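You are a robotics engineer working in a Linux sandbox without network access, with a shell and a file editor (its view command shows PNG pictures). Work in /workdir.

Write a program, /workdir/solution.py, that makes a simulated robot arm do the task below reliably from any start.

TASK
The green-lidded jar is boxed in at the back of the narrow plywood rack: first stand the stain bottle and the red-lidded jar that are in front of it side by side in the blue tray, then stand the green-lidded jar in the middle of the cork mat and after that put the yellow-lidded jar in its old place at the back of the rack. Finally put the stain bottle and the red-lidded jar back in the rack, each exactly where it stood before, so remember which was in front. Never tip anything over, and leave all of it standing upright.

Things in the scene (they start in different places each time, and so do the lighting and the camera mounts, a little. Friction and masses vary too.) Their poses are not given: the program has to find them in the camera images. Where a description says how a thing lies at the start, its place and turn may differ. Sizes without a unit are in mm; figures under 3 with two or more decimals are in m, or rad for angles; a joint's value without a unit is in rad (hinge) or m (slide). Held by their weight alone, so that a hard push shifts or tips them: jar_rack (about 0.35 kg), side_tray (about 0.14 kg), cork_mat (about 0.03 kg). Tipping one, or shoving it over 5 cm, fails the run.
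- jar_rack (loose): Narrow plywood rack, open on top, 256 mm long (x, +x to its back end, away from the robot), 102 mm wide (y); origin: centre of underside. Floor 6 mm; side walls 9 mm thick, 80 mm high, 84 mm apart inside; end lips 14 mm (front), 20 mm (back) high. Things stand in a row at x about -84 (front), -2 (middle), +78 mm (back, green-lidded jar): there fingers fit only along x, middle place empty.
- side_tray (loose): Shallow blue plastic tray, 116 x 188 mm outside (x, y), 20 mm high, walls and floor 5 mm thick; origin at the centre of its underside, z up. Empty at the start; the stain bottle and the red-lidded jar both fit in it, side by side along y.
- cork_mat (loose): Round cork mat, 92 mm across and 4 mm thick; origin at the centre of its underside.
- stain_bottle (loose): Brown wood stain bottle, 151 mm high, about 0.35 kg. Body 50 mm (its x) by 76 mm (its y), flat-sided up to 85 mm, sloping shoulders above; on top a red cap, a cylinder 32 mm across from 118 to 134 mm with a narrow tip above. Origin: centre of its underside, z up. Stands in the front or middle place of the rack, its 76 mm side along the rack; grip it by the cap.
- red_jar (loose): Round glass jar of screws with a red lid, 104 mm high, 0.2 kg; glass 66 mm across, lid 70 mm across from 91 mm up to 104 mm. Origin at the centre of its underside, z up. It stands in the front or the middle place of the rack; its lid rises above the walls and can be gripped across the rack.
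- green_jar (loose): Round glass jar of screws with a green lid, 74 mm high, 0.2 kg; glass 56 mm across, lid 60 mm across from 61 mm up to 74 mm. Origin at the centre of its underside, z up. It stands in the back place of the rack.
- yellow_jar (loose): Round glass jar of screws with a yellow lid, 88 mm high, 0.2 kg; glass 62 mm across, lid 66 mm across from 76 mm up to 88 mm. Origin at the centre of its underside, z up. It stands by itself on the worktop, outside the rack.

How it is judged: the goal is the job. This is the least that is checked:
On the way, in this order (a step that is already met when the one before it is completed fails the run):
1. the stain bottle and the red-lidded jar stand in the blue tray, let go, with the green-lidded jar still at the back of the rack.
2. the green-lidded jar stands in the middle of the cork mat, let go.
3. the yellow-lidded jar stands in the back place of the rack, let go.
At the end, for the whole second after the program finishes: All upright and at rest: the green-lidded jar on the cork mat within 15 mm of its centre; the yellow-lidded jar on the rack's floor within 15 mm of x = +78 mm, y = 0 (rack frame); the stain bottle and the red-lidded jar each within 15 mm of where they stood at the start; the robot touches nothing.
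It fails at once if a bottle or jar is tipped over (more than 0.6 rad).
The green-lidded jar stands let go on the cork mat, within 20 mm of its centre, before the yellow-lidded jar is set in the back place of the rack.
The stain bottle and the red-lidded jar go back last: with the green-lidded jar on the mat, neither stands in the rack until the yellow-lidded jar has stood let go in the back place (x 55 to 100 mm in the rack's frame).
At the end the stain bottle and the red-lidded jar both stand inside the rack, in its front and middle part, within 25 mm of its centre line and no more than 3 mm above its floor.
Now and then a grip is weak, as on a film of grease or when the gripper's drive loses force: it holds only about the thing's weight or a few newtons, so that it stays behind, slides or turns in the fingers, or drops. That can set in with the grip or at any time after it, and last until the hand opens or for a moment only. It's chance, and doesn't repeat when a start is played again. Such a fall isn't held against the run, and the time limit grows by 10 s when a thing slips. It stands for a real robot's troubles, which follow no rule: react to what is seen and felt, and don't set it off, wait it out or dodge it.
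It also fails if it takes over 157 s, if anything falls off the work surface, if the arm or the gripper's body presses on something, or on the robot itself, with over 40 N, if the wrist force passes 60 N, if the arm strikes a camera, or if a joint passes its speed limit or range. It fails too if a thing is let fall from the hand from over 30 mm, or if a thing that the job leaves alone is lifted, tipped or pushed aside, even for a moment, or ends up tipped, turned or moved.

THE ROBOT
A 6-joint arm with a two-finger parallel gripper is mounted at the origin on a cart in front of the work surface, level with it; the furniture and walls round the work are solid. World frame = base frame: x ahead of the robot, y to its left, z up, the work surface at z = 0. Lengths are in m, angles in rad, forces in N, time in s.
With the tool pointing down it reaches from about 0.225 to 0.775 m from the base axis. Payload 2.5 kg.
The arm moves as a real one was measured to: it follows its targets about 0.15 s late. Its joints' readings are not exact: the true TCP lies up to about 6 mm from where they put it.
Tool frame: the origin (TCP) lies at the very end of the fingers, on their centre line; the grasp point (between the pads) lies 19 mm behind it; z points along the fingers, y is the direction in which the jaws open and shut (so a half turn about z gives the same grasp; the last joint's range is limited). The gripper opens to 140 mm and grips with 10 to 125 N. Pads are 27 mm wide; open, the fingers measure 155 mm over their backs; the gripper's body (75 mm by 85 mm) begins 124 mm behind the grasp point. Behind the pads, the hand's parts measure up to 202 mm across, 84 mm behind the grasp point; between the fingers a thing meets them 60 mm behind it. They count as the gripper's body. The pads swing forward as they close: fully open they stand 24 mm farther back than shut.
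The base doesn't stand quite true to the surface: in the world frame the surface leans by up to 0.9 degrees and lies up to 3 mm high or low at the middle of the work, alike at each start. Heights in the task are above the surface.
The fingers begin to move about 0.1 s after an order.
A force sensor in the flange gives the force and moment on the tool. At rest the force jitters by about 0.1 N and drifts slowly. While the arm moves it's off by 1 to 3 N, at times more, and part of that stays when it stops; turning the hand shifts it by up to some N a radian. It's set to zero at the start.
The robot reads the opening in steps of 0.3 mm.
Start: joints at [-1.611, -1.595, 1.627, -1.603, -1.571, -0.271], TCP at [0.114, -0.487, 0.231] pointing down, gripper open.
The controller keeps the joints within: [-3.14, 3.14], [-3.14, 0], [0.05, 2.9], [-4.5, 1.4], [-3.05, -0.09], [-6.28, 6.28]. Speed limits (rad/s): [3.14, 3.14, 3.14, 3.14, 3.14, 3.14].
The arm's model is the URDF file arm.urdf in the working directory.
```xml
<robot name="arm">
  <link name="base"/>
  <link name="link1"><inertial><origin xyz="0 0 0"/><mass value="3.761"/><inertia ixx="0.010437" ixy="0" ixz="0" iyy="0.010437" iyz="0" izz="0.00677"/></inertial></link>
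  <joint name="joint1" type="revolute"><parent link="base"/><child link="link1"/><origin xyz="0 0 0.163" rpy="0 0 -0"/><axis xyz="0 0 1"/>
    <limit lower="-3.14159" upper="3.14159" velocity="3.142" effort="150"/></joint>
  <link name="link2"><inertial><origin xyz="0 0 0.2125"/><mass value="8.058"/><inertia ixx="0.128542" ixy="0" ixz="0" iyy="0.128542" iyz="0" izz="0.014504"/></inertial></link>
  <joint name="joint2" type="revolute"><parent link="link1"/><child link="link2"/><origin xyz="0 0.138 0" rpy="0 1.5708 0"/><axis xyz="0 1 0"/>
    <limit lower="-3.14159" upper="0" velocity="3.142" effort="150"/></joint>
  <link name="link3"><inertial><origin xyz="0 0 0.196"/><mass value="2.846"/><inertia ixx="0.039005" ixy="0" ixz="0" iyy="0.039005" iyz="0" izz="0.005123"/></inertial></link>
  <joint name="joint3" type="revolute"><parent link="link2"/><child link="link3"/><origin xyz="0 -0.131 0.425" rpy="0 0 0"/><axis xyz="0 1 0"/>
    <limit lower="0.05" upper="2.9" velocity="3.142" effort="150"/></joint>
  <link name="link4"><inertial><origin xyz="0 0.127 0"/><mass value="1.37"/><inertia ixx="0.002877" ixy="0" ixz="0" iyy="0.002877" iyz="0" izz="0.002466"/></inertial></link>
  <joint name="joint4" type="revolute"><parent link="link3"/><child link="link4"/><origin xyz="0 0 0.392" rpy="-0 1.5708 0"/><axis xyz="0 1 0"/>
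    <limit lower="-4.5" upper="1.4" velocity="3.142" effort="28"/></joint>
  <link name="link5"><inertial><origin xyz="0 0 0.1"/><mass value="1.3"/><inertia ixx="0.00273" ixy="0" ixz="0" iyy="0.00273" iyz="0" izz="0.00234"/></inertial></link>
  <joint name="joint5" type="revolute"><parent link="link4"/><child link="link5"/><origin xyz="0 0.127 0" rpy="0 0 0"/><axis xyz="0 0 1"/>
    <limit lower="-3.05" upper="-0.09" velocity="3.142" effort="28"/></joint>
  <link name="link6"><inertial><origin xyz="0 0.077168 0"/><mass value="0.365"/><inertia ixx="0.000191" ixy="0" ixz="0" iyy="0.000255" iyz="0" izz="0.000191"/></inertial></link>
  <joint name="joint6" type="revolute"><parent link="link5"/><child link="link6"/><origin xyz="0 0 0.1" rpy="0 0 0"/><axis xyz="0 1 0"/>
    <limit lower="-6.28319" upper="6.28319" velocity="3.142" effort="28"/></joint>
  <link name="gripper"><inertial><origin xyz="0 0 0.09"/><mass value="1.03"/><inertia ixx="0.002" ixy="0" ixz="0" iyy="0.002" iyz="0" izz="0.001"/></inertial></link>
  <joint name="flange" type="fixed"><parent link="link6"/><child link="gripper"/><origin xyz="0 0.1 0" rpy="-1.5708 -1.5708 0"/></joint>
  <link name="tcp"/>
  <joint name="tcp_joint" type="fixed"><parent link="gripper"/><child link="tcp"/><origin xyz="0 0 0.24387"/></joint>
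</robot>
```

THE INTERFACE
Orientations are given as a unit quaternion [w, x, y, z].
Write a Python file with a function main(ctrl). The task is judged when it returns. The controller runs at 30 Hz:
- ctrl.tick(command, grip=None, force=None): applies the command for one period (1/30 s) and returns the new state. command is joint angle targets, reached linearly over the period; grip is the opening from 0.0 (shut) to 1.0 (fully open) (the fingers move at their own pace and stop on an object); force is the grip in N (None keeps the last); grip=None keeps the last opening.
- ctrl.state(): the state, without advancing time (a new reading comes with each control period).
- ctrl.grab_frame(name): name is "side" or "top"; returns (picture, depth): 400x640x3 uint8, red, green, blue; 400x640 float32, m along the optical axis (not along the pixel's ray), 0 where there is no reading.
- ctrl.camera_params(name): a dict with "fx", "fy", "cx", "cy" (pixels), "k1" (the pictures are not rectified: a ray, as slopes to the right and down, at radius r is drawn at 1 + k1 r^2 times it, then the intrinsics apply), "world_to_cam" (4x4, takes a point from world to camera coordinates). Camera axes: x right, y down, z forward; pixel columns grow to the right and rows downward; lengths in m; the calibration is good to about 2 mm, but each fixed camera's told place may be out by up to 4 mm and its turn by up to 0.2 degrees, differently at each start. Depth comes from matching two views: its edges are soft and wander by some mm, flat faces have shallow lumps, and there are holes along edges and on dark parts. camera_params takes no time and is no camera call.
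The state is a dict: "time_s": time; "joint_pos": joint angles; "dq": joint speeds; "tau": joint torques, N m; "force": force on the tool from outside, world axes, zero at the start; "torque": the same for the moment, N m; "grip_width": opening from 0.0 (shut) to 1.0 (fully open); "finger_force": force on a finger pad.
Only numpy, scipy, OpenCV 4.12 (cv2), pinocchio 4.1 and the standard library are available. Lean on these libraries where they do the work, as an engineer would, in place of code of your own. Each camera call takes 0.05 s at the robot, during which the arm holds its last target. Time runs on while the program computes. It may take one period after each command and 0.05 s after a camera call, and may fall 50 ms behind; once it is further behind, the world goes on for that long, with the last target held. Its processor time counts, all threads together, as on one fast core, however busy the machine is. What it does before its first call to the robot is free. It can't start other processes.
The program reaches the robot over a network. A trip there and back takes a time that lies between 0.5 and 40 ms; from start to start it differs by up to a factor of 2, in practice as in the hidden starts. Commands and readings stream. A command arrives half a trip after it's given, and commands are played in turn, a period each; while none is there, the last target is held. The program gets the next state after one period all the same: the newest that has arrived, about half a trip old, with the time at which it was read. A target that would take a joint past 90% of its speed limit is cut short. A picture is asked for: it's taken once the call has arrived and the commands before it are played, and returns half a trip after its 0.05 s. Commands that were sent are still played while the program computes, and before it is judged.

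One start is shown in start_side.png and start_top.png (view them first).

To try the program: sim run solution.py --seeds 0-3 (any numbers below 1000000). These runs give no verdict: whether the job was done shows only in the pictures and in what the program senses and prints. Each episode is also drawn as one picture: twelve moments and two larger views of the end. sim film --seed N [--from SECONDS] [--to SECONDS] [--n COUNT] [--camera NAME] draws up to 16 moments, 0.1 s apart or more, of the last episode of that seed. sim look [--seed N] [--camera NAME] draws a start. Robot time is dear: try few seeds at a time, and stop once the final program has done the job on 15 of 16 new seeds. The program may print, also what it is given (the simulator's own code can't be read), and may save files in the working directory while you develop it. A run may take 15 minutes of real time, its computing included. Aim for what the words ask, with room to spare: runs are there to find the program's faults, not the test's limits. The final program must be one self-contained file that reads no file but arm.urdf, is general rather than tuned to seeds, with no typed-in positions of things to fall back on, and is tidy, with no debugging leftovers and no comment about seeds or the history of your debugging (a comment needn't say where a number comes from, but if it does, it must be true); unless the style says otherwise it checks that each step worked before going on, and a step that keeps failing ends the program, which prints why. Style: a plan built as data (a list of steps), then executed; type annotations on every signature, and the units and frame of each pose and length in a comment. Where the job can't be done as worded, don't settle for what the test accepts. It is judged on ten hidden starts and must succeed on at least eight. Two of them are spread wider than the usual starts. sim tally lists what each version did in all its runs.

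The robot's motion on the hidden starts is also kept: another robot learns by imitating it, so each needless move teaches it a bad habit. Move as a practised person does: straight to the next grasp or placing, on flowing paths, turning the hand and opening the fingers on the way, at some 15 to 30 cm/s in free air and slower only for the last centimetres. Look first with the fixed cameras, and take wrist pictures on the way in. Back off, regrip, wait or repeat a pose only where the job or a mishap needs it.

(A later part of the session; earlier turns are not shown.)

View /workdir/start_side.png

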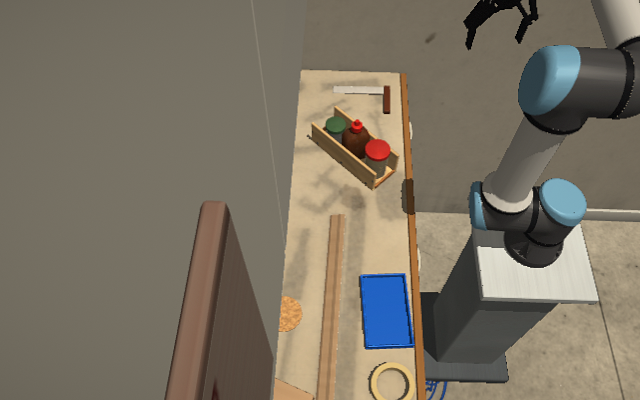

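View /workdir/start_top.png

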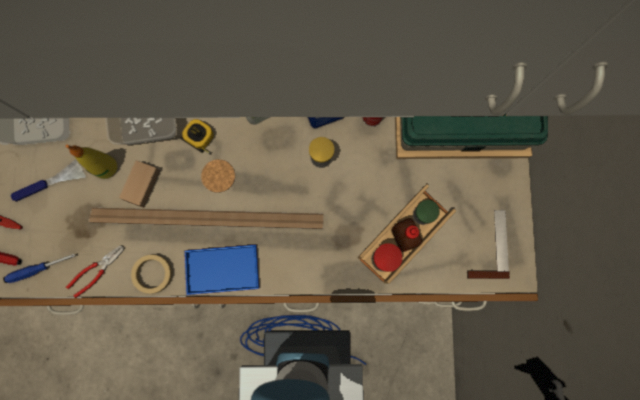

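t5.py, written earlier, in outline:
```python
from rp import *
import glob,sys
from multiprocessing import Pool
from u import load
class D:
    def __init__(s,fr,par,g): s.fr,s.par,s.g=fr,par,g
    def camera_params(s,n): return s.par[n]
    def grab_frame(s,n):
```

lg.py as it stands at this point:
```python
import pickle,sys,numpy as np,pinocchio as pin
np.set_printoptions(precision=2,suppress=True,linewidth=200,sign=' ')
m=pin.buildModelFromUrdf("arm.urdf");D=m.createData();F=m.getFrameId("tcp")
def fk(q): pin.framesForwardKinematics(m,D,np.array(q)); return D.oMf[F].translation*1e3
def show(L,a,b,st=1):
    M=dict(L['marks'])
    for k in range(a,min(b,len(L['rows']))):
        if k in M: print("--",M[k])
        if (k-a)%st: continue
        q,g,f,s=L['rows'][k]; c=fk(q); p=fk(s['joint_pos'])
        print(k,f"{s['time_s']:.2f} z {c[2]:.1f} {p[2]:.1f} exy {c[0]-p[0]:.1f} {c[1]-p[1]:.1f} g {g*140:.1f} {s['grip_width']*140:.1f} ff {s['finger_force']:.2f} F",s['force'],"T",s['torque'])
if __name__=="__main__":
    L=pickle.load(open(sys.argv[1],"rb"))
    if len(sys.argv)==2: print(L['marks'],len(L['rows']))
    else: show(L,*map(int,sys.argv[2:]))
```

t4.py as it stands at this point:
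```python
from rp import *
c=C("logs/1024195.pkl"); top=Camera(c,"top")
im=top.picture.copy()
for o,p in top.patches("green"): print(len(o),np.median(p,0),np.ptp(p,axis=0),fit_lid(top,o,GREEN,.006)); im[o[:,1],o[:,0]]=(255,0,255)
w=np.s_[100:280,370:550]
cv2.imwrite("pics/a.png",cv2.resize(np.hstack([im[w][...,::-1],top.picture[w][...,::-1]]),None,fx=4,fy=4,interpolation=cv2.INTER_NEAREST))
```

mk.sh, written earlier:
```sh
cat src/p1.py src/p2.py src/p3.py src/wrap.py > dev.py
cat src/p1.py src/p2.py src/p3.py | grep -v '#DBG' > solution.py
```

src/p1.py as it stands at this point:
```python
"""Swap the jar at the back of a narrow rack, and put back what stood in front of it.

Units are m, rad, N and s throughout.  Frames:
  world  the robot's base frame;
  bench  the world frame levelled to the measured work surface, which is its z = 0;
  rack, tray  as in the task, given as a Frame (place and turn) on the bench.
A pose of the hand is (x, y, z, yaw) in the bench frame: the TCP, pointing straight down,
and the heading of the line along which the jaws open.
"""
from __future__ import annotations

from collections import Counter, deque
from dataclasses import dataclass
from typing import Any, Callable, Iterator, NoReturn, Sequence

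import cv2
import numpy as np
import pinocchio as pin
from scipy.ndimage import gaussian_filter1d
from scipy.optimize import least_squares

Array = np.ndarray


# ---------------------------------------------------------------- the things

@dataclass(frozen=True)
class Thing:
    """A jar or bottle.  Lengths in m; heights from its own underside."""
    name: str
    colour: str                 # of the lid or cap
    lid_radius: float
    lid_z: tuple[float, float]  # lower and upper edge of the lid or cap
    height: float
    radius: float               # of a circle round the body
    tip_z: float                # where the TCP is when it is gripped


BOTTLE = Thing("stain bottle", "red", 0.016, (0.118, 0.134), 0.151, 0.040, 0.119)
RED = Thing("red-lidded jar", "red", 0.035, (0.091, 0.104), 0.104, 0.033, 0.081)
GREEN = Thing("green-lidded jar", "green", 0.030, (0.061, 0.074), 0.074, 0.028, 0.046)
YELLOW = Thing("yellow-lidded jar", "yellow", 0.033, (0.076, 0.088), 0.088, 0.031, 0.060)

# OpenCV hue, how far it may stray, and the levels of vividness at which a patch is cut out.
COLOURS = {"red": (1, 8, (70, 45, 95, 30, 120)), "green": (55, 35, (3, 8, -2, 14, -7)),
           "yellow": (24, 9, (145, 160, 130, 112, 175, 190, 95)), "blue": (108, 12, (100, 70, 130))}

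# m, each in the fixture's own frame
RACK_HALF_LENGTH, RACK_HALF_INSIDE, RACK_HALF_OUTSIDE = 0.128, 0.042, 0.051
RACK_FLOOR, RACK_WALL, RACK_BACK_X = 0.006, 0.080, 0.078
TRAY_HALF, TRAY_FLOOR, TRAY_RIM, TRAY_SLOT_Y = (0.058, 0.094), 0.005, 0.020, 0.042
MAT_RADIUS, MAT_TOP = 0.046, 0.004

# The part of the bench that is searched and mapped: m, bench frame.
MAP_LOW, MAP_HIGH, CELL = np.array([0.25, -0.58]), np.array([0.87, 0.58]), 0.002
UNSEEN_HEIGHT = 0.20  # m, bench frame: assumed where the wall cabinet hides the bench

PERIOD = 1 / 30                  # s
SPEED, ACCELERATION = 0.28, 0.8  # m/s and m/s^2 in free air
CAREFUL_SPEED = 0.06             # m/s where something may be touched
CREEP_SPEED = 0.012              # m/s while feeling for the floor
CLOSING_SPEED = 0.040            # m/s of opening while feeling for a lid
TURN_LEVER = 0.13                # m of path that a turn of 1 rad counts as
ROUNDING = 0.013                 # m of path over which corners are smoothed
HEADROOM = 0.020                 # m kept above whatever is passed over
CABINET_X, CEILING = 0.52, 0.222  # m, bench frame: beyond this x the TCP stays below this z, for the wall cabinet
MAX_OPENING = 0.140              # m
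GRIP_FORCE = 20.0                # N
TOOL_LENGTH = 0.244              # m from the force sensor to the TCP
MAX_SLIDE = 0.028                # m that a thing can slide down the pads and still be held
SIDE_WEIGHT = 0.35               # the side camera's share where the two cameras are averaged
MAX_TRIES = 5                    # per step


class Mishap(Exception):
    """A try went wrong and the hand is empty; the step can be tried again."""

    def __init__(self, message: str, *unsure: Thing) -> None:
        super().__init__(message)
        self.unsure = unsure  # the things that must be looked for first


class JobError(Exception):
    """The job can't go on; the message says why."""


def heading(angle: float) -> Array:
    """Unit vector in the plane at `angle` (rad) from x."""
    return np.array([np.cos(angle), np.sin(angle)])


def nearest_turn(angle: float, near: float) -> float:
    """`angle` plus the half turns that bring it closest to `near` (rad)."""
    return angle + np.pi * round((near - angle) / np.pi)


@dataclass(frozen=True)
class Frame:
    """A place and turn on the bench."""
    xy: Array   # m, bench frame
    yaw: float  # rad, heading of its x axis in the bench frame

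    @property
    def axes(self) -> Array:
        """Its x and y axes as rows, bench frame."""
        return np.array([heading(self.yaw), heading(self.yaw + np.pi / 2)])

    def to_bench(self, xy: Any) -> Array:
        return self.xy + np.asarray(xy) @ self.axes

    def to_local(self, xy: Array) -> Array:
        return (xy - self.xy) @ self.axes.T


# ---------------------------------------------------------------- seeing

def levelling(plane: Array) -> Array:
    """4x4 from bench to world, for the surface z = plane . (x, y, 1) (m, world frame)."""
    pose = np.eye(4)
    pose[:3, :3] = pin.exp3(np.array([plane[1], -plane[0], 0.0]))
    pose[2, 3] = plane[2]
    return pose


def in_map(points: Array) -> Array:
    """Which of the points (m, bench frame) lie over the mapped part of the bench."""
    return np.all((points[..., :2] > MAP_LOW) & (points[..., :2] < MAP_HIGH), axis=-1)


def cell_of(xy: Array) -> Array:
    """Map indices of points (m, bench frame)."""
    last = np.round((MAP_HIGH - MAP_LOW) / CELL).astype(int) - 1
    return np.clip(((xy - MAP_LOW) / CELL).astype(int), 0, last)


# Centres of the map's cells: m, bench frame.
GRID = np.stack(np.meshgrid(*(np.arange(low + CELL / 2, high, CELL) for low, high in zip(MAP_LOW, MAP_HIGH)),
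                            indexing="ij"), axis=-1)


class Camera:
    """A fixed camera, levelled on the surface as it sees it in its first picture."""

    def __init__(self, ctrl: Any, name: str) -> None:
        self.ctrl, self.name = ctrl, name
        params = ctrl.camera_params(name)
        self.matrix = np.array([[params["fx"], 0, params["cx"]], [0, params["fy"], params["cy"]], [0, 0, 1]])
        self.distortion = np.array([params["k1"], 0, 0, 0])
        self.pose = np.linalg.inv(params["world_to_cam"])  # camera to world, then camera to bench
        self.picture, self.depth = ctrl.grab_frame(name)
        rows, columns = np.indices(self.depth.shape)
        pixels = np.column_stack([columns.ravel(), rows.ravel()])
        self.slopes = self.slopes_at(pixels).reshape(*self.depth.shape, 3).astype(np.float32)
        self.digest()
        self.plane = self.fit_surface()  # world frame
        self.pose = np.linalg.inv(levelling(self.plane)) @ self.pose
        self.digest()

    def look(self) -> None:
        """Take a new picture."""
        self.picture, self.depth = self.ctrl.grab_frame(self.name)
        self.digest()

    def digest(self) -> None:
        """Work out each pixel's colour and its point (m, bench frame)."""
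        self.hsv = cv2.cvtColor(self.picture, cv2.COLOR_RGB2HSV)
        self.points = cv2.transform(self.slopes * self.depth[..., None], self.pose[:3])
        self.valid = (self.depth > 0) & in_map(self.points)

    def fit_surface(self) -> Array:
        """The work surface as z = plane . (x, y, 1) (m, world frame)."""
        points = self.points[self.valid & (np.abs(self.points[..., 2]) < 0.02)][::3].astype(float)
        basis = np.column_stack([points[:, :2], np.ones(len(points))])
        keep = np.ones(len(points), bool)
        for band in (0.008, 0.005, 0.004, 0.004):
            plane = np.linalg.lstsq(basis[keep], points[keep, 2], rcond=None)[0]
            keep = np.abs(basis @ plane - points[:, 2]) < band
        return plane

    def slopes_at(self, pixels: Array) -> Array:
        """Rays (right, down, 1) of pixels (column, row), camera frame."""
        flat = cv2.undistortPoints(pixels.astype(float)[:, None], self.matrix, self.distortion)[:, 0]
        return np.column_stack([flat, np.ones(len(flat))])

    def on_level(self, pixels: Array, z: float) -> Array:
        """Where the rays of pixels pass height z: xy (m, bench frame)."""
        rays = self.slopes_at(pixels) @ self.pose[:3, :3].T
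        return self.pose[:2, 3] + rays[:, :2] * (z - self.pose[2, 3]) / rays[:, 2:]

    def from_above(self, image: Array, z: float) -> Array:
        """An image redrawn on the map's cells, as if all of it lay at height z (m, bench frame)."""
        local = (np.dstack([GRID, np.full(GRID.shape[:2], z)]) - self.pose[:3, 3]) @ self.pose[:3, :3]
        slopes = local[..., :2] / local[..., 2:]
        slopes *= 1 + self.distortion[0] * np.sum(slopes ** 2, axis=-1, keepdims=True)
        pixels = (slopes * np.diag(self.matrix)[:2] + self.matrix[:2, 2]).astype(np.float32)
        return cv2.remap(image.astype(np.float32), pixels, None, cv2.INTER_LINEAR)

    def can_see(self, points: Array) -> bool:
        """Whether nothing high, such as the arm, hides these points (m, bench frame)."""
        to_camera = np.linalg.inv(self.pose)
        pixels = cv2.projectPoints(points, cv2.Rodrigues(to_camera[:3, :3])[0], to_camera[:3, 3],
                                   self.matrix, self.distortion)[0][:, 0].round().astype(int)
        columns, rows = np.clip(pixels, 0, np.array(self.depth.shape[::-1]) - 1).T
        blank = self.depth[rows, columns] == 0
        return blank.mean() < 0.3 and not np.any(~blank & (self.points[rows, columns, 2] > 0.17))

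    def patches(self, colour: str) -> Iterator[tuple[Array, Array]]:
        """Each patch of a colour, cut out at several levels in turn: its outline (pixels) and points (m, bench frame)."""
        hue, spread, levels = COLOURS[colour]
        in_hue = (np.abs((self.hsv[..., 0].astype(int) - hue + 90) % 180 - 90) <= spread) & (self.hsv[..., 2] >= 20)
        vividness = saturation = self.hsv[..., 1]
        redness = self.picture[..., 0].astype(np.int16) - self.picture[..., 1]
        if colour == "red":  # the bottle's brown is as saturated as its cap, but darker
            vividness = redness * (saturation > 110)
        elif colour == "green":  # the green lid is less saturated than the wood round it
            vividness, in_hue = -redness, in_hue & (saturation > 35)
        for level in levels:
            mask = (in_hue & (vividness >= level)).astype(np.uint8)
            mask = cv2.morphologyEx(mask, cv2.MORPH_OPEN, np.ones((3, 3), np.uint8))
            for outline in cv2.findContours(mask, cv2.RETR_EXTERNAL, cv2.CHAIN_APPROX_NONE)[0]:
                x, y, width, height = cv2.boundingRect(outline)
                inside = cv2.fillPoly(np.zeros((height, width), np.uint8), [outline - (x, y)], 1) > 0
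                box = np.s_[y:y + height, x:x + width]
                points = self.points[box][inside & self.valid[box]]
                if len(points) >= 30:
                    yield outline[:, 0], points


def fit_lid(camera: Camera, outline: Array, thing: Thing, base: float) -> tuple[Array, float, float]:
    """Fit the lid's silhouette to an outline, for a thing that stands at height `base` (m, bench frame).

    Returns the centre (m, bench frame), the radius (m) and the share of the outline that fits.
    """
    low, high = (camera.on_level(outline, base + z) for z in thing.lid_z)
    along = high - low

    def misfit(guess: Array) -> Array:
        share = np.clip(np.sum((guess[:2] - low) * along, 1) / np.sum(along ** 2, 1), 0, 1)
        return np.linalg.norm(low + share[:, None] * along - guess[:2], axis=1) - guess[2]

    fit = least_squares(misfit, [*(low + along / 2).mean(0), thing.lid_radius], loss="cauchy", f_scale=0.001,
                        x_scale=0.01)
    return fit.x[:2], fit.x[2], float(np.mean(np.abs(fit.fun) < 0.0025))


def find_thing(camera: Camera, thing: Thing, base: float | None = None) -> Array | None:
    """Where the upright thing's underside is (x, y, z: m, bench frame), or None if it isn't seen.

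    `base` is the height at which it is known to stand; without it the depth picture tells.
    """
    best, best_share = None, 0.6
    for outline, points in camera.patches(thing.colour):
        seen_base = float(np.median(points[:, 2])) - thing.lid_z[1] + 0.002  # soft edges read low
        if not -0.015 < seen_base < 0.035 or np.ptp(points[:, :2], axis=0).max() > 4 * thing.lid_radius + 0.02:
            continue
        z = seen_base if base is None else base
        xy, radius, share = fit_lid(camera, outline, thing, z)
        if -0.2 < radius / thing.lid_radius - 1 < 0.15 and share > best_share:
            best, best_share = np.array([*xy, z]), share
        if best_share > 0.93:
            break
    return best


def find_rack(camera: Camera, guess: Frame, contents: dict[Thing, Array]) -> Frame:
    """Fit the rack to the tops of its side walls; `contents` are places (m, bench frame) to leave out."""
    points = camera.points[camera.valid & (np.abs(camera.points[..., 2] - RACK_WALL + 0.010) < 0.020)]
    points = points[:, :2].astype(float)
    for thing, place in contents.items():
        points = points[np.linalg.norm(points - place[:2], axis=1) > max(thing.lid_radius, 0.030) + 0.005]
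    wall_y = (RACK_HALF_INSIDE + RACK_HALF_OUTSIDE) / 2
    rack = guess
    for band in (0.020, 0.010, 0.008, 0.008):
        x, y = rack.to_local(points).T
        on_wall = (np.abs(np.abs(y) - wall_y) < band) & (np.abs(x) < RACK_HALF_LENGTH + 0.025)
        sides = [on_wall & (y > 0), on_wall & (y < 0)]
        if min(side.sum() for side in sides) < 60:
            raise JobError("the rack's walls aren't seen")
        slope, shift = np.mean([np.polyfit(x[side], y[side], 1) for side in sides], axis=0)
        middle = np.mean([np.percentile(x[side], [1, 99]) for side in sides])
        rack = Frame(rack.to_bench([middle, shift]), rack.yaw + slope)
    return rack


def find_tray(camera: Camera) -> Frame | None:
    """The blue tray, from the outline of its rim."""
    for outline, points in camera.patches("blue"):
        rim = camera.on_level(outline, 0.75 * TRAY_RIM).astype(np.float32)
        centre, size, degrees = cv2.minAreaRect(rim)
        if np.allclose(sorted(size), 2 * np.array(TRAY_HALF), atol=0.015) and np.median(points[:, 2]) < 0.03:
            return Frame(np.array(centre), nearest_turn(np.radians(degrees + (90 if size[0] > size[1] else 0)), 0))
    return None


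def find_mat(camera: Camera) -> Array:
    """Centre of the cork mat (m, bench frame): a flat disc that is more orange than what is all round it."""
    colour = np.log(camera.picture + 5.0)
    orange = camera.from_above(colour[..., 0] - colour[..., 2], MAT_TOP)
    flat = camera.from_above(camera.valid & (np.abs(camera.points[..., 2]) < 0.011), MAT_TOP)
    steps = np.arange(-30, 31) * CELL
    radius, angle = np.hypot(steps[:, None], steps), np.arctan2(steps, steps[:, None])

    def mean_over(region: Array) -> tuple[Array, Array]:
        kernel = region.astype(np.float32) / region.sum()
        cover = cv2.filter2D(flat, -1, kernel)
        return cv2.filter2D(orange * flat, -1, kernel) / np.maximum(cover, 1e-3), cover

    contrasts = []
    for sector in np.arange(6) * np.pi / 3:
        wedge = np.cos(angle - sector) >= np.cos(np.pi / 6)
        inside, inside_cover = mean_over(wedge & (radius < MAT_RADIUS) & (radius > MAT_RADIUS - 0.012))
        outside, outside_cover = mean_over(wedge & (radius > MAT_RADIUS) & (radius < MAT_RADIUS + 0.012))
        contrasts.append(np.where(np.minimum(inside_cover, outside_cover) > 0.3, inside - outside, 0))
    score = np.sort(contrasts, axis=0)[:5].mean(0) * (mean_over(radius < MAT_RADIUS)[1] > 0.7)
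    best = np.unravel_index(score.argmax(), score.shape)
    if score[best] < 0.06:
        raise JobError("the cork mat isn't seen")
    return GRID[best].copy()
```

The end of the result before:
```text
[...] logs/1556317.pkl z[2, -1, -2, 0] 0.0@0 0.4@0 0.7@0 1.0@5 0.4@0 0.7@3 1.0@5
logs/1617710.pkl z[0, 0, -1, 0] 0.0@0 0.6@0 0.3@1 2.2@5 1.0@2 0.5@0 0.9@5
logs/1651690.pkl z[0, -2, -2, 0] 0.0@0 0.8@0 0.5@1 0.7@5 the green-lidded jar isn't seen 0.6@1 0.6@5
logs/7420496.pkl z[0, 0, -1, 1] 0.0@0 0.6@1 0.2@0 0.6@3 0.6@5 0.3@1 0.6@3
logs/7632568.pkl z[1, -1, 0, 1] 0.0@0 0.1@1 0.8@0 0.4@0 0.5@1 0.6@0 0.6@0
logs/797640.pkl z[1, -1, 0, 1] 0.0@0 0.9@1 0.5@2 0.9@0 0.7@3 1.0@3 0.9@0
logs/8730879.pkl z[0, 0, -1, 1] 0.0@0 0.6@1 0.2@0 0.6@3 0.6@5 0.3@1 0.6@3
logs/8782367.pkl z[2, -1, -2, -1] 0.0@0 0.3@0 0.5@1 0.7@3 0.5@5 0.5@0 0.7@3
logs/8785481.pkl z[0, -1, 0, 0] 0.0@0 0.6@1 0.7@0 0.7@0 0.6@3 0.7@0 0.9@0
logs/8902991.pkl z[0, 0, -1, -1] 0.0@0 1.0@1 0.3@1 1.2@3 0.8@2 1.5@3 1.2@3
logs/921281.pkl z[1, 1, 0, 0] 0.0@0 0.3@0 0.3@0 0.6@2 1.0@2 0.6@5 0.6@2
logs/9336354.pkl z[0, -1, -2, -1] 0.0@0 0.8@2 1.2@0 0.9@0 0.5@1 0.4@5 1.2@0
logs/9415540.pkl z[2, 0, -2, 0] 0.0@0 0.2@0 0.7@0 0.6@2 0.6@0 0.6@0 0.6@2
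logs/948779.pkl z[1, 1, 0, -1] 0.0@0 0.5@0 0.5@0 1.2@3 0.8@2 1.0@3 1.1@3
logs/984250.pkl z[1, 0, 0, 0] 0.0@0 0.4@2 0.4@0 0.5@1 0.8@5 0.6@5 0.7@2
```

```bash
cd /workdir; cat > t4.py <<'E'
from t5 import *
for f in ("data/s12.pkl","logs/1651690.pkl"):
    if f[0]=="d": d=pickle.load(open(f,"rb")); fr={n:d[n][0] for n in("top","side")}; par={n:d[n+"_p"] for n in fr}
    else: c=C(f); fr={n:c.fr[n][0] for n in c.fr}; par=c.L['par']
    top=Camera(D(fr,par,G[4]),"top"); g=Scene(D(fr,par,G[0])).place[GREEN]
    m=(np.linalg.norm(top.points[...,:2]-g[:2],axis=2)<.02); print(np.median(top.hsv[m],0),np.median(top.picture[m],0))
    for o,p in top.patches("green"):
        if np.linalg.norm(np.median(p,0)[:2]-g[:2])<.1: print(len(o),np.median(p,0),np.ptp(p,axis=0),fit_lid(top,o,GREEN,.006))
# wrist top over the TCP
from lg import fk
c=C("logs/948779.pkl"); s=Scene(c)
for k,n,f in c.L['frames'][2:]:
    s.top.picture,s.top.depth=f; s.top.digest(); p=fk(c.L['rows'][k][3]['joint_pos'])/1e3; P=s.top.points[s.top.depth>0]
    Q=P[(np.linalg.norm(P[:,:2]-p[:2],axis=1)<.03)&(P[:,2]<.62)]
    if len(Q): print(p,np.percentile(Q[:,2],97)-p[2])
E
python3 t4.py
```

```text
[67. 87. 94.] [63. 94. 70.]
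20 [ 0.592 -0.287  0.019] [0.017 0.026 0.045] (array([ 0.586, -0.275]), np.float64(0.00981697668394896), 0.75)
110 [ 0.568 -0.326  0.071] [0.112 0.081 0.085] (array([ 0.566, -0.326]), np.float64(0.032727982254961034), 0.2636363636363636)
108 [ 0.568 -0.326  0.073] [0.102 0.08  0.085] (array([ 0.567, -0.328]), np.float64(0.03182405630924874), 0.3148148148148148)
141 [ 0.57  -0.324  0.065] [0.116 0.108 0.085] (array([ 0.577, -0.334]), np.float64(0.03842043654259751), 0.2624113475177305)
103 [ 0.567 -0.326  0.074] [0.094 0.075 0.085] (array([ 0.567, -0.319]), np.float64(0.03537327342438164), 0.42718446601941745)
438 [ 0.55  -0.299  0.052] [0.197 0.274 0.09 ] (array([ 0.514, -0.306]), np.float64(0.08930685472702761), 0.12100456621004566)
[68. 83. 93.] [63. 93. 70.]
126 [ 0.585 -0.401  0.071] [0.1   0.113 0.089] (array([ 0.581, -0.391]), np.float64(0.0388943665601195), 0.2698412698412698)
85 [ 0.584 -0.401  0.074] [0.079 0.095 0.086] (array([ 0.58 , -0.403]), np.float64(0.027472428957025626), 0.5294117647058824)
62 [ 0.551 -0.442  0.057] [0.05  0.073 0.044] (array([ 0.876, -0.232]), np.float64(0.39014623858334463), 0.5)
245 [ 0.581 -0.391  0.065] [0.143 0.245 0.089] (array([ 0.49 , -0.328]), np.float64(0.09095501352995841), 0.13877551020408163)
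83 [ 0.584 -0.402  0.075] [0.078 0.088 0.086] (array([ 0.585, -0.398]), np.float64(0.03204111278830358), 0.37349397590361444)
446 [ 0.553 -0.371  0.051] [0.223 0.267 0.089] (array([ 0.545, -0.335]), np.float64(0.04587887870782227), 0.12331838565022421)
[ 0.51 -0.26  0.09] 0.4039126225809854
[ 0.56 -0.33  0.06] 0.40240403466981706
[ 0.56 -0.33  0.06] 0.40396383693235566
[ 0.66  0.18  0.06] 0.4167929304953817
[ 0.43 -0.01  0.09] 0.40512918106091406
[ 0.43  0.08  0.13] 0.40563875742280303
Traceback (most recent call last):
  File "/workdir/t4.py", line 13, in <module>
    s.top.picture,s.top.depth=f; s.top.digest(); p=fk(c.L['rows'][k][3]['joint_pos'])/1e3; P=s.top.points[s.top.depth>0]
                                                      ~~~~~~~~~~~^^^
IndexError: list index out of range
```

```bash
cd /workdir; sed -i 's/(3, 8, -2, 14, -7)/(3, 8, -2, 14, 20, 25, -7)/' src/p1.py; sh mk.sh; OMP_NUM_THREADS=1 python3 t5.py | grep -c "seen\|\['"
cat > src/inj.py <<'E'
_n=Counter()
def INJ(k,t,g):
    _n[t.name[:3]]+=1; key=(t.name[:3],_n[t.name[:3]]); LOG.drop=None
    kind,v=FAULTS.get(key,(None,0)); g=g.copy()
    if kind: print("INJECT",key,kind,v)
    if kind=="drop": LOG.drop=len(LOG.rows)+v; LOG.dw=(2*t.lid_radius+.003)/.14
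    if kind=="z": g[2]+=v
    if kind=="jaw": g[:2]+=v*heading(g[3])
    if kind=="pad": g[:2]+=v*heading(g[3]+np.pi/2)
    return g
_tick=_Log.tick
def _t2(s,q,g=None,f=None):
    d=getattr(s,"drop",None)
    if d is not None and d<=len(s.rows)<d+6: g=max(g,s.dw)
    return _tick(s,q,g,f)
_Log.tick=_t2
E
(cat dev.py src/inj.py; echo 'FAULTS={("red",1):("z",-.018),("yel",1):("pad",.016),("sta",2):("jaw",.008),("red",2):("jaw",-.014),("gre",1):("pad",.016)}') > injA.py
(cat dev.py src/inj.py; echo 'FAULTS={("red",1):("drop",17),("gre",1):("drop",50),("yel",1):("drop",35),("sta",1):("drop",48)}') > injB.py
sim run injA.py --seeds 20 | grep -v "\. seen"; sim run injB.py --seeds 22-23 | grep -v "\. seen"
```

```text
0
seed 20: ran (67.9 s, 0.77 s of it while the program computed)
  peaks (forces smoothed over 0.04 s; joint_speed as a share of its limit): {'wrist_N': 52.16, 'joint_speed': 0.37}
  printed:
      . front red-lidded jar rack [ 513.1 -364.6] -50 Y [707.8 -46.7] mat [665. 173.]
      . touch red-lidded jar True -4.5 bias [2.5 1.6] prior [2.5 1.6] yaw -140 w 68.6 ff 19.7
    INJECT ('red', 1) z -0.018
      . set red-lidded jar 16.9 t 6.3
      . touch stain bottle True -0.0 bias [5.7 4.2] prior [2.5 1.6] yaw -140 w 29.3 ff 14.5
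      . set stain bottle 0.7 t 12.9
      . touch green-lidded jar True 0.0 bias [5.6 4.1] prior [2.5 1.6] yaw -230 w 58.6 ff 19.4
    INJECT ('gre', 1) pad 0.016
      . set green-lidded jar 1.8 t 20.1
    green-lidded jar to the mat: it stands 21 mm off
      . touch green-lidded jar True 3.8 bias [4.6 3.2] prior [2.5 1.6] yaw -230 w 58.6 ff 20.2
      . set green-lidded jar 0.4 t 26.4
      . touch yellow-lidded jar True 0.5 bias [3.3 5.6] prior [2.5 1.6] yaw -250 w 64.7 ff 19.7
    INJECT ('yel', 1) pad 0.016
      . set yellow-lidded jar -0.6 t 33.0
    yellow-lidded jar to the rack: it stands 14 mm off
      . touch yellow-lidded jar True 0.5 bias [5.5 4.2] prior [2.5 1.6] yaw -230 w 64.7 ff 19.6
      . set yellow-lidded jar 0.2 t 41.4
      . touch stain bottle False 0.0 bias [4.3 5.4] prior [2.5 1.6] yaw -173 w 29.0 ff 19.4
    INJECT ('sta', 2) jaw 0.008
    stain bottle to the rack: it caught on an edge 71 mm above the spot
    stain bottle to the rack: it caught on an edge 71 mm above the spot
    stain bottle to the rack: it caught on an edge 71 mm above the spot
      . set stain bottle -0.3 t 49.4
    the rack has moved by 9 mm
      . touch red-lidded jar False 0.6 bias [3.8 5.6] prior [2.5 1.6] yaw -173 w 68.9 ff 19.8
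    INJECT ('red', 2) jaw -0.014
      . set red-lidded jar None t 56.4
    red-lidded jar to the rack: it wasn't felt to touch down
      . touch red-lidded jar True -0.4 bias [5.3 4.8] prior [2.5 1.6] yaw -141 w 68.6 ff 18.5
      . set red-lidded jar 0.2 t 64.2
    done: everything was seen standing in its place
    log logs/5271981.pkl
seed 20 drawn, picture: /workdir/pics/film_33_20.png
1 run
seed 22: ran (69.23 s, 0.42 s of it while the program computed)
  peaks (forces smoothed over 0.04 s; joint_speed as a share of its limit): {'wrist_N': 19.32, 'joint_speed': 0.39}
  printed:
      . front red-lidded jar rack [ 500.6 -206.6] -48 Y [685.7 156.2] mat [649.  43.]
      . touch red-lidded jar True -5.6 bias [-0.2 -0.4] prior [-0.2 -0.4] yaw -138 w 68.6 ff 19.8
    INJECT ('red', 1) drop 17
    red-lidded jar to the tray: it slipped out of the fingers
      . touch red-lidded jar True -0.0 bias [3.7 3.1] prior [-0.2 -0.4] yaw -138 w 68.6 ff 19.6
      . set red-lidded jar -0.3 t 12.6
      . touch stain bottle True -0.0 bias [3.6 3.1] prior [-0.2 -0.4] yaw -138 w 29.3 ff 19.5
    INJECT ('sta', 1) drop 48
    stain bottle to the tray: it slipped out of the fingers
      . touch stain bottle True 0.2 bias [3.3 2.8] prior [-0.2 -0.4] yaw -167 w 29.3 ff 19.5
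      . set stain bottle -0.1 t 25.6
      . touch green-lidded jar True -2.2 bias [3.4 2.9] prior [-0.2 -0.4] yaw -228 w 58.9 ff 19.3
    INJECT ('gre', 1) drop 50
    green-lidded jar to the mat: it slipped out of the fingers
      . touch green-lidded jar True 2.2 bias [4.  1.5] prior [-0.2 -0.4] yaw -228 w 58.9 ff 19.9
      . set green-lidded jar 0.1 t 39.1
      . touch yellow-lidded jar True 0.0 bias [1.9 3.2] prior [-0.2 -0.4] yaw -228 w 64.7 ff 20.2
    INJECT ('yel', 1) drop 35
    yellow-lidded jar to the rack: it slipped out of the fingers
      . touch yellow-lidded jar True 0.0 bias [3.2 3. ] prior [-0.2 -0.4] yaw -228 w 64.7 ff 20.1
      . set yellow-lidded jar 0.6 t 51.4
      . touch stain bottle False 0.0 bias [2.6 3. ] prior [-0.2 -0.4] yaw -176 w 29.3 ff 19.4
      . set stain bottle 1.2 t 58.8
      . touch red-lidded jar False 0.0 bias [2.2 2.8] prior [-0.2 -0.4] yaw -176 w 68.6 ff 19.8
      . set red-lidded jar 1.1 t 65.8
    done: everything was seen standing in its place
    log logs/6323660.pkl
seed 23: ran (25.46 s, 0.55 s of it while the program computed)
  peaks (forces smoothed over 0.04 s; joint_speed as a share of its limit): {'wrist_N': 9.08, 'joint_speed': 0.35}
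  printed:
      . front red-lidded jar rack [ 556.9 -320.8] -58 Y [648.7 224.3] mat [647. -51.]
      . touch red-lidded jar True -2.9 bias [-0.2  2.1] prior [-0.2  2.1] yaw -148 w 68.6 ff 20.3
    INJECT ('red', 1) drop 17
    red-lidded jar to the tray: it slipped out of the fingers
      . touch red-lidded jar True -0.0 bias [2.1 3.5] prior [-0.2  2.1] yaw -148 w 68.9 ff 19.9
      . set red-lidded jar -0.4 t 13.7
      . touch stain bottle True -0.0 bias [2.1 3.5] prior [-0.2  2.1] yaw -148 w 29.9 ff 19.8
    INJECT ('sta', 1) drop 48
    stain bottle to the tray: it slipped out of the fingers
    stopped: the stain bottle isn't seen standing anywhere: it has fallen over or is hidden
    log logs/5692207.pkl
seed 22 drawn, picture: /workdir/pics/film_35_22.png
seed 23 drawn, picture: /workdir/pics/film_35_23.png
2 run
```

```bash
cd /workdir; sim film --seed 23 --from 17 --to 20 --n 12 --camera side; python3 lg.py logs/5271981.pkl; python3 - <<'E'
from lg import *
L=pickle.load(open("logs/5271981.pkl","rb")); R=L['rows']
F=np.array([np.linalg.norm(r[3]['force']) for r in R]); ks=[k for k in range(1,len(F)-1) if F[k]>22 and F[k]>=F[k-1] and F[k]>F[k+1]]; print([(k,round(F[k])) for k in ks])
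k=ks[0]; show(L,k-6,k+5)
a=[m for m in L['marks'] if m[1]=="carry stain bottle"][1][0]; k=[x for x in ks if x>a][0]; show(L,k-5,k+60,2)
a=[m for m in L['marks'] if m[1]=="carry red-lidded jar"][1][0]; show(L,a+55,a+125,2)
E
```

View /workdir/pics/film_33_20.png

```text
picture: /workdir/pics/part_0_23.png
[(0, 'reach red-lidded jar'), (68, 'grip red-lidded jar'), (103, 'carry red-lidded jar'), (172, 'open'), (178, 'reach stain bottle'), (251, 'grip stain bottle'), (278, 'carry stain bottle'), (367, 'open'), (374, 'reach green-lidded jar'), (449, 'grip green-lidded jar'), (475, 'carry green-lidded jar'), (581, 'open'), (587, 'reach yellow-lidded jar'), (644, 'reach green-lidded jar'), (701, 'grip green-lidded jar'), (731, 'carry green-lidded jar'), (767, 'open'), (773, 'reach yellow-lidded jar'), (832, 'grip yellow-lidded jar'), (858, 'carry yellow-lidded jar'), (962, 'open'), (968, 'reach stain bottle'), (1043, 'reach yellow-lidded jar'), (1118, 'grip yellow-lidded jar'), (1145, 'carry yellow-lidded jar'), (1209, 'open'), (1215, 'reach stain bottle'), (1290, 'grip stain bottle'), (1308, 'carry stain bottle'), (1445, 'open'), (1452, 'reach red-lidded jar'), (1527, 'grip red-lidded jar'), (1545, 'carry red-lidded jar'), (1651, 'open'), (1719, 'reach red-lidded jar'), (1778, 'grip red-lidded jar'), (1804, 'carry red-lidded jar'), (1877, 'open')] 1943
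[(170, 55), (172, 56), (1379, 24), (1392, 25)]
164 6.06 z 89.7 114.8 exy -0.7 4.5 g 60.0 68.6 ff 20.65 F [-0.01  0.76 -1.14] T [ 0.18  0.02 -0.02]
165 6.09 z 86.1 110.0 exy -0.5 3.0 g 60.0 68.6 ff 20.65 F [-0.43  1.38 -0.7 ] T [ 0.15  0.01 -0.01]
166 6.12 z 83.3 105.0 exy -0.3 1.9 g 60.0 68.6 ff 20.65 F [ 0.64  1.44 -1.78] T [ 0.11  0.01 -0.01]
167 6.16 z 81.0 100.2 exy -0.2 1.2 g 60.0 68.6 ff 20.65 F [ 0.2   1.39 -0.67] T [ 0.1  -0.02  0.  ]
168 6.19 z 79.0 95.6 exy -0.0 0.7 g 60.0 68.6 ff 20.66 F [ 1.14  1.   -1.72] T [ 0.08  0.   -0.02]
169 6.22 z 77.3 91.6 exy 0.1 0.4 g 60.0 68.6 ff 20.66 F [ 0.62  0.9  -0.72] T [ 0.06  0.03 -0.01]
170 6.26 z 76.1 89.1 exy -0.6 0.8 g 60.0 68.6 ff 24.86 F [-10.96   3.38  54.15] T [ 0.46  4.26 -0.06]
171 6.29 z 89.4 87.2 exy -0.9 0.2 g 60.0 68.6 ff 25.68 F [-11.17   2.1   54.05] T [ 0.07  3.95 -0.06]
-- open
172 6.33 z 89.4 85.3 exy -1.2 0.4 g 94.0 68.6 ff 26.70 F [-11.08   0.42  54.74] T [-0.2   4.01 -0.04]
173 6.36 z 89.4 84.6 exy -1.2 0.5 g 94.0 68.6 ff 26.67 F [-8.58 -0.53 47.34] T [-0.32  3.03 -0.04]
174 6.39 z 89.4 85.3 exy -1.0 0.4 g 94.0 68.6 ff 23.47 F [ 2.32 -0.27  2.84] T [-0.2  -0.62 -0.02]
1374 47.02 z 202.5 212.5 exy 0.7 -2.2 g 22.0 28.7 ff 19.51 F [-1.11 -1.53 -1.53] T [-0.03  0.02  0.01]
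1376 47.08 z 198.0 208.4 exy 0.5 -1.2 g 22.0 28.7 ff 19.52 F [-2.3  -1.56 -2.05] T [-0.02 -0.    0.01]
1378 47.15 z 191.2 204.8 exy -0.1 -0.7 g 22.0 28.7 ff 21.23 F [  0.29   2.12  16.9 ] T [ 1.14 -0.94  0.  ]
1380 47.22 z 205.1 202.0 exy -1.2 0.6 g 22.0 28.7 ff 19.55 F [ 4.95  0.46  7.89] T [-0.03 -0.82  0.01]
1382 47.28 z 205.7 199.4 exy -0.1 -0.6 g 22.0 28.7 ff 20.11 F [-0.43  0.03 -5.38] T [ 0.44 -0.47  0.01]
1384 47.35 z 206.6 202.0 exy -1.1 -1.3 g 22.0 28.7 ff 20.12 F [-1.12 -0.31 -3.01] T [ 0.28 -0.34  0.  ]
1386 47.42 z 203.9 204.1 exy -1.6 -1.7 g 22.0 28.7 ff 20.13 F [-1.32 -0.05 -2.51] T [ 0.34 -0.36 -0.  ]
1388 47.48 z 199.9 205.0 exy -1.3 -1.3 g 22.0 28.7 ff 20.01 F [-1.88 -1.19 -1.53] T [ 0.03 -0.    0.  ]
1390 47.55 z 194.1 204.1 exy -1.2 -1.0 g 22.0 28.7 ff 21.23 F [  1.04   1.97  10.79] T [ 0.96 -0.98  0.  ]
1392 47.62 z 204.4 202.6 exy -0.5 0.7 g 22.0 28.7 ff 22.37 F [  2.55   3.09  25.08] T [ 1.14 -1.33  0.01]
1394 47.68 z 205.1 200.8 exy 0.1 -0.2 g 22.0 28.7 ff 20.26 F [-0.9   1.57 -3.86] T [ 0.55 -0.54 -0.01]
1396 47.75 z 206.4 202.2 exy -1.1 -1.2 g 22.0 28.7 ff 20.17 F [-0.57 -0.49 -2.  ] T [ 0.25 -0.32 -0.01]
1398 47.82 z 204.3 203.9 exy -2.2 -1.9 g 22.0 28.7 ff 20.16 F [-0.77  0.52 -2.17] T [ 0.32 -0.33  0.02]
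1400 47.88 z 200.4 204.8 exy -2.0 -1.7 g 22.0 28.7 ff 20.07 F [-1.49 -0.39 -1.91] T [ 0.03  0.   -0.01]
1402 47.95 z 194.8 204.1 exy -1.7 -1.3 g 22.0 28.7 ff 21.13 F [ 0.75  0.87  7.96] T [ 0.91 -0.91 -0.  ]
1404 48.02 z 204.5 202.8 exy -0.2 0.8 g 22.0 28.7 ff 21.66 F [  1.13   1.21  17.66] T [ 0.69 -0.92 -0.  ]
1406 48.08 z 205.1 201.1 exy 1.0 0.5 g 22.0 28.7 ff 20.23 F [-1.37  0.06 -4.87] T [ 0.36 -0.37 -0.01]
1408 48.15 z 206.9 202.4 exy 2.0 1.4 g 22.0 28.7 ff 20.15 F [-1.22 -0.7  -3.25] T [ 0.14 -0.19  0.01]
1410 48.22 z 205.9 204.0 exy 3.2 2.6 g 22.0 28.7 ff 20.07 F [-2.6  -1.75 -2.87] T [-0.05  0.08  0.  ]
1412 48.28 z 202.3 205.3 exy 3.0 2.5 g 22.0 28.7 ff 20.08 F [-2.54 -1.16 -2.42] T [ 0.01  0.04 -0.01]
1414 48.35 z 197.7 205.1 exy 2.2 1.8 g 22.0 28.7 ff 20.09 F [-1.64 -1.26 -1.46] T [ 0.02  0.    0.01]
1416 48.42 z 190.4 202.8 exy 1.5 1.1 g 22.0 28.7 ff 20.02 F [-3.36 -1.69 -1.75] T [-0.21  0.27  0.01]
1418 48.48 z 179.7 199.0 exy 1.1 0.8 g 22.0 28.7 ff 19.98 F [-4.94 -1.47 -0.55] T [-0.55  0.71 -0.02]
1420 48.55 z 166.6 192.8 exy 0.7 0.4 g 22.0 28.7 ff 20.01 F [-2.63 -1.14 -0.02] T [-0.39  0.51 -0.01]
1422 48.62 z 155.1 183.8 exy 0.4 0.2 g 22.0 28.7 ff 20.01 F [-2.91 -1.89 -1.08] T [-0.45  0.58 -0.  ]
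1424 48.68 z 147.1 172.7 exy 0.3 0.1 g 22.0 28.7 ff 20.01 F [-1.62 -2.59 -1.27] T [-0.42  0.55  0.  ]
1426 48.75 z 142.1 161.7 exy 0.3 0.0 g 22.0 28.7 ff 20.01 F [-2.21 -3.53 -2.39] T [-0.43  0.54 -0.  ]
1428 48.82 z 138.4 152.7 exy 0.4 -0.0 g 22.0 28.7 ff 20.03 F [-3.51 -1.41 -2.85] T [-0.42  0.55 -0.  ]
1430 48.88 z 136.4 146.0 exy 0.4 -0.0 g 22.0 28.7 ff 20.04 F [-4.45 -1.53 -1.98] T [-0.4   0.53  0.  ]
1432 48.95 z 135.6 141.3 exy 0.4 -0.0 g 22.0 28.7 ff 20.05 F [-4.24 -2.35 -2.33] T [-0.41  0.54 -0.  ]
1434 49.02 z 134.8 138.3 exy 0.4 -0.0 g 22.0 28.7 ff 20.05 F [-3.34 -2.56 -1.82] T [-0.4   0.53 -0.  ]
1436 49.08 z 134.0 136.5 exy 0.3 0.0 g 22.0 28.7 ff 20.06 F [-3.65 -2.29 -1.83] T [-0.41  0.53 -0.  ]
1438 49.15 z 133.2 135.3 exy 0.3 0.1 g 22.0 28.7 ff 20.07 F [-3.15 -2.05 -1.56] T [-0.4   0.54  0.01]
1600 54.74 z 168.6 178.8 exy 0.7 -4.7 g 60.0 68.9 ff 20.67 F [-1.46 -1.04 -1.03] T [-0.1   0.01 -0.01]
1602 54.81 z 164.6 174.6 exy 0.5 -2.6 g 60.0 68.9 ff 20.67 F [-2.5  -0.06 -1.64] T [-0.05  0.02 -0.01]
1604 54.88 z 160.4 170.6 exy 0.3 -1.4 g 60.0 68.9 ff 20.67 F [-2.34 -0.09 -1.83] T [-0.02  0.    0.01]
1606 54.94 z 154.5 166.6 exy 0.2 -0.8 g 60.0 68.9 ff 20.67 F [-1.65 -1.   -1.47] T [-0.01  0.02 -0.01]
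1608 55.01 z 145.4 162.3 exy 0.2 -0.5 g 60.0 68.9 ff 20.66 F [-1.82 -0.81 -1.21] T [ 0.    0.02  0.  ]
1610 55.08 z 133.0 156.7 exy 0.1 -0.3 g 60.0 68.9 ff 20.66 F [-1.66 -0.41  0.88] T [ 0.02  0.03 -0.  ]
1612 55.14 z 120.4 148.7 exy 0.0 -0.2 g 60.0 68.9 ff 20.66 F [-2.01  0.65  0.32] T [ 0.02  0.   -0.01]
1614 55.21 z 110.9 138.4 exy -0.0 0.0 g 60.0 68.9 ff 20.83 F [-1.24 -0.47 -0.57] T [-0.01 -0.02 -0.  ]
1616 55.27 z 104.8 127.1 exy 0.1 -0.1 g 60.0 68.9 ff 20.83 F [-1.54 -1.5  -1.51] T [-0.  0. -0.]
1618 55.34 z 100.6 117.1 exy 0.2 -0.2 g 60.0 68.9 ff 20.82 F [-2.67 -0.96 -1.61] T [ 0.02  0.04 -0.02]
1620 55.41 z 98.0 109.6 exy 0.2 -0.2 g 60.0 68.9 ff 20.82 F [-2.43 -0.88 -3.69] T [ 0.01  0.02  0.01]
1622 55.48 z 96.9 104.1 exy 0.2 -0.2 g 60.0 68.9 ff 20.82 F [-2.35 -0.95 -2.62] T [ 0.02  0.03 -0.01]
1624 55.54 z 96.1 100.4 exy 0.2 -0.2 g 60.0 68.9 ff 20.82 F [-1.49 -0.48 -1.68] T [-0.01  0.03  0.  ]
1626 55.61 z 95.3 98.2 exy 0.1 -0.2 g 60.0 68.9 ff 20.82 F [-1.96 -0.64 -1.51] T [ 0.    0.03  0.  ]
1628 55.67 z 94.5 96.8 exy 0.1 -0.1 g 60.0 68.9 ff 20.82 F [-1.99 -0.75 -1.  ] T [ 0.02  0.03 -0.  ]
1630 55.74 z 93.7 95.8 exy 0.1 -0.1 g 60.0 68.9 ff 20.82 F [-2.22 -0.68 -1.12] T [ 0.02  0.02 -0.01]
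1632 55.81 z 92.9 94.9 exy 0.1 -0.1 g 60.0 68.9 ff 20.82 F [-1.8  -0.5  -1.95] T [ 0.02  0.01 -0.01]
1634 55.88 z 92.1 94.0 exy 0.1 -0.1 g 60.0 68.9 ff 20.82 F [-1.91 -1.04 -1.69] T [ 0.01  0.01 -0.  ]
1636 55.94 z 91.3 93.2 exy 0.1 -0.1 g 60.0 68.9 ff 20.82 F [-1.55 -0.44 -1.83] T [ 0.02  0.02  0.01]
1638 56.01 z 90.5 92.4 exy 0.1 -0.1 g 60.0 68.9 ff 20.82 F [-1.28 -0.63 -2.07] T [ 0.01  0.02  0.01]
1640 56.08 z 89.7 91.6 exy 0.1 -0.1 g 60.0 68.9 ff 20.82 F [-1.59 -0.99 -1.81] T [ 0.02 -0.   -0.  ]
1642 56.14 z 88.9 90.8 exy 0.1 -0.1 g 60.0 68.9 ff 20.82 F [-1.48 -0.73 -1.89] T [ 0.02  0.01  0.  ]
1644 56.21 z 88.1 90.0 exy 0.1 -0.1 g 60.0 68.9 ff 20.82 F [-1.78 -0.74 -1.46] T [ 0.02  0.01 -0.01]
1646 56.27 z 87.3 89.2 exy 0.1 -0.1 g 60.0 68.9 ff 20.82 F [-2.46 -1.   -1.56] T [ 0.01  0.03 -0.01]
1648 56.34 z 86.5 88.4 exy 0.1 -0.1 g 60.0 68.9 ff 20.82 F [-1.85 -0.63 -1.71] T [ 0.01  0.02  0.01]
1650 56.41 z 85.7 87.6 exy 0.1 -0.1 g 60.0 68.9 ff 20.82 F [-1.99 -0.69 -2.1 ] T [ 0.01  0.03  0.01]
-- open
1652 56.48 z 85.7 86.8 exy 0.1 -0.1 g 94.0 68.9 ff 20.82 F [-2.22 -1.41 -1.94] T [ 0.01  0.   -0.01]
1654 56.54 z 85.7 86.1 exy 0.1 -0.1 g 94.0 69.8 ff 4.37 F [-2.21 -0.66 -1.83] T [ 0.04  0.05  0.01]
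1656 56.61 z 85.7 85.9 exy 0.0 -0.0 g 94.0 85.1 ff 0.00 F [-2.01 -0.6   0.03] T [ 0.02  0.04 -0.01]
1658 56.67 z 86.0 85.8 exy 0.0 -0.0 g 94.0 93.7 ff 0.00 F [-1.83 -0.69  0.14] T [ 0.02  0.02  0.01]
1660 56.74 z 88.0 85.8 exy -0.0 0.0 g 94.0 94.0 ff 0.00 F [-2.01 -0.78  0.07] T [ 0.01  0.03  0.  ]
1662 56.81 z 93.2 86.1 exy 0.0 0.0 g 94.0 94.0 ff 0.00 F [-1.92 -0.53 -0.36] T [ 0.01  0.03 -0.01]
1664 56.88 z 102.1 87.8 exy 0.0 0.0 g 94.0 94.0 ff 0.00 F [-2.17 -0.34 -0.34] T [ 0.02  0.03 -0.01]
1666 56.94 z 114.0 91.9 exy -0.2 0.1 g 94.0 94.0 ff 0.00 F [-2.26 -0.33 -1.66] T [ 0.02  0.02 -0.  ]
1668 57.01 z 125.3 99.0 exy -1.4 0.1 g 94.0 94.0 ff 0.00 F [-1.48  0.33 -0.62] T [ 0.03  0.02  0.01]
```

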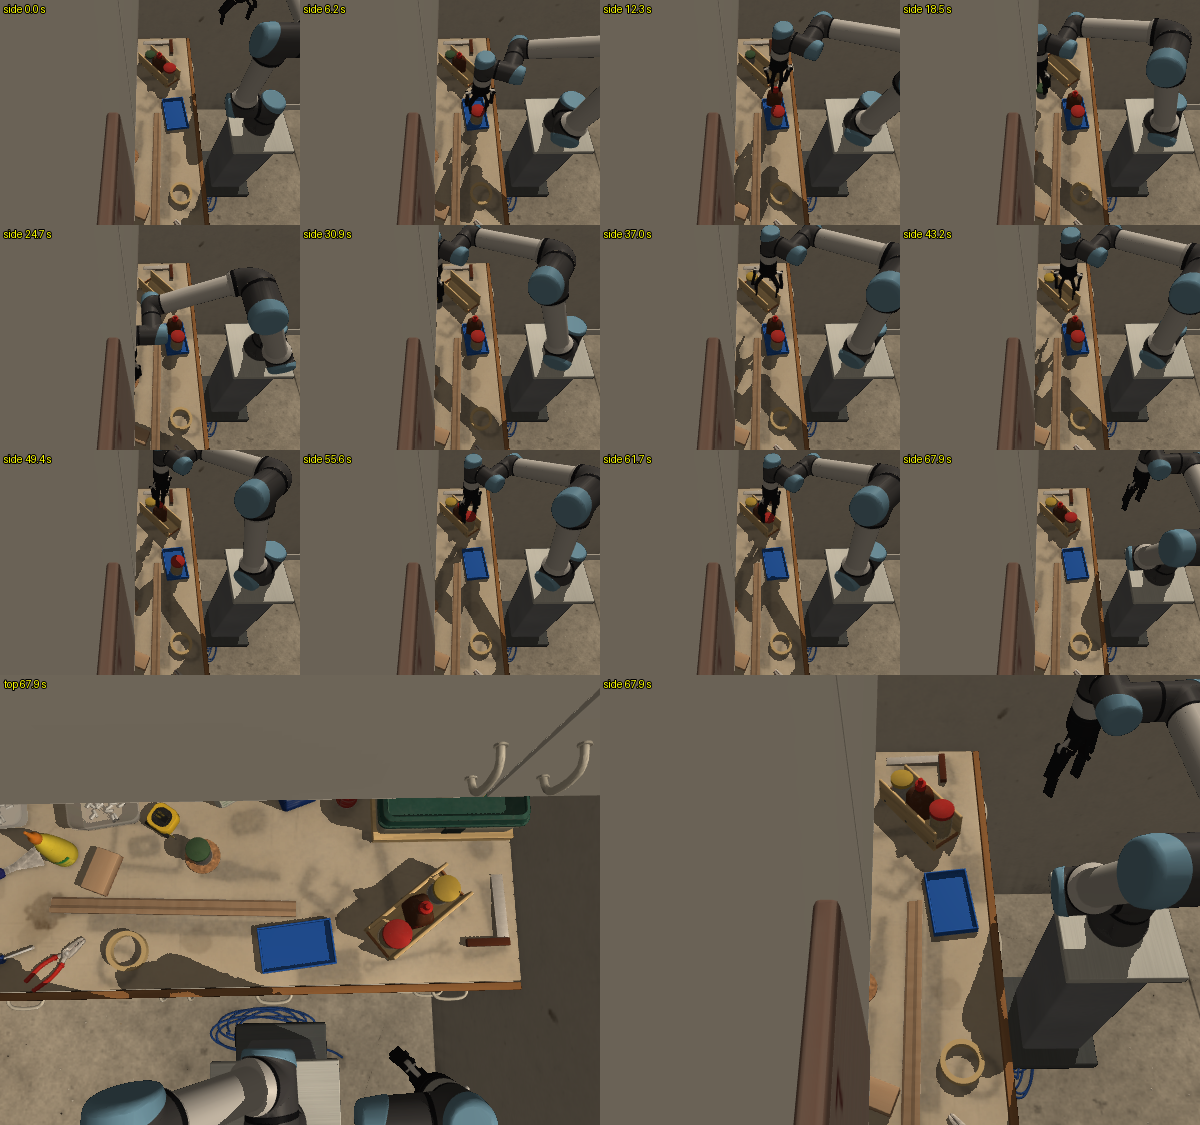

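View /workdir/pics/part_0_23.png

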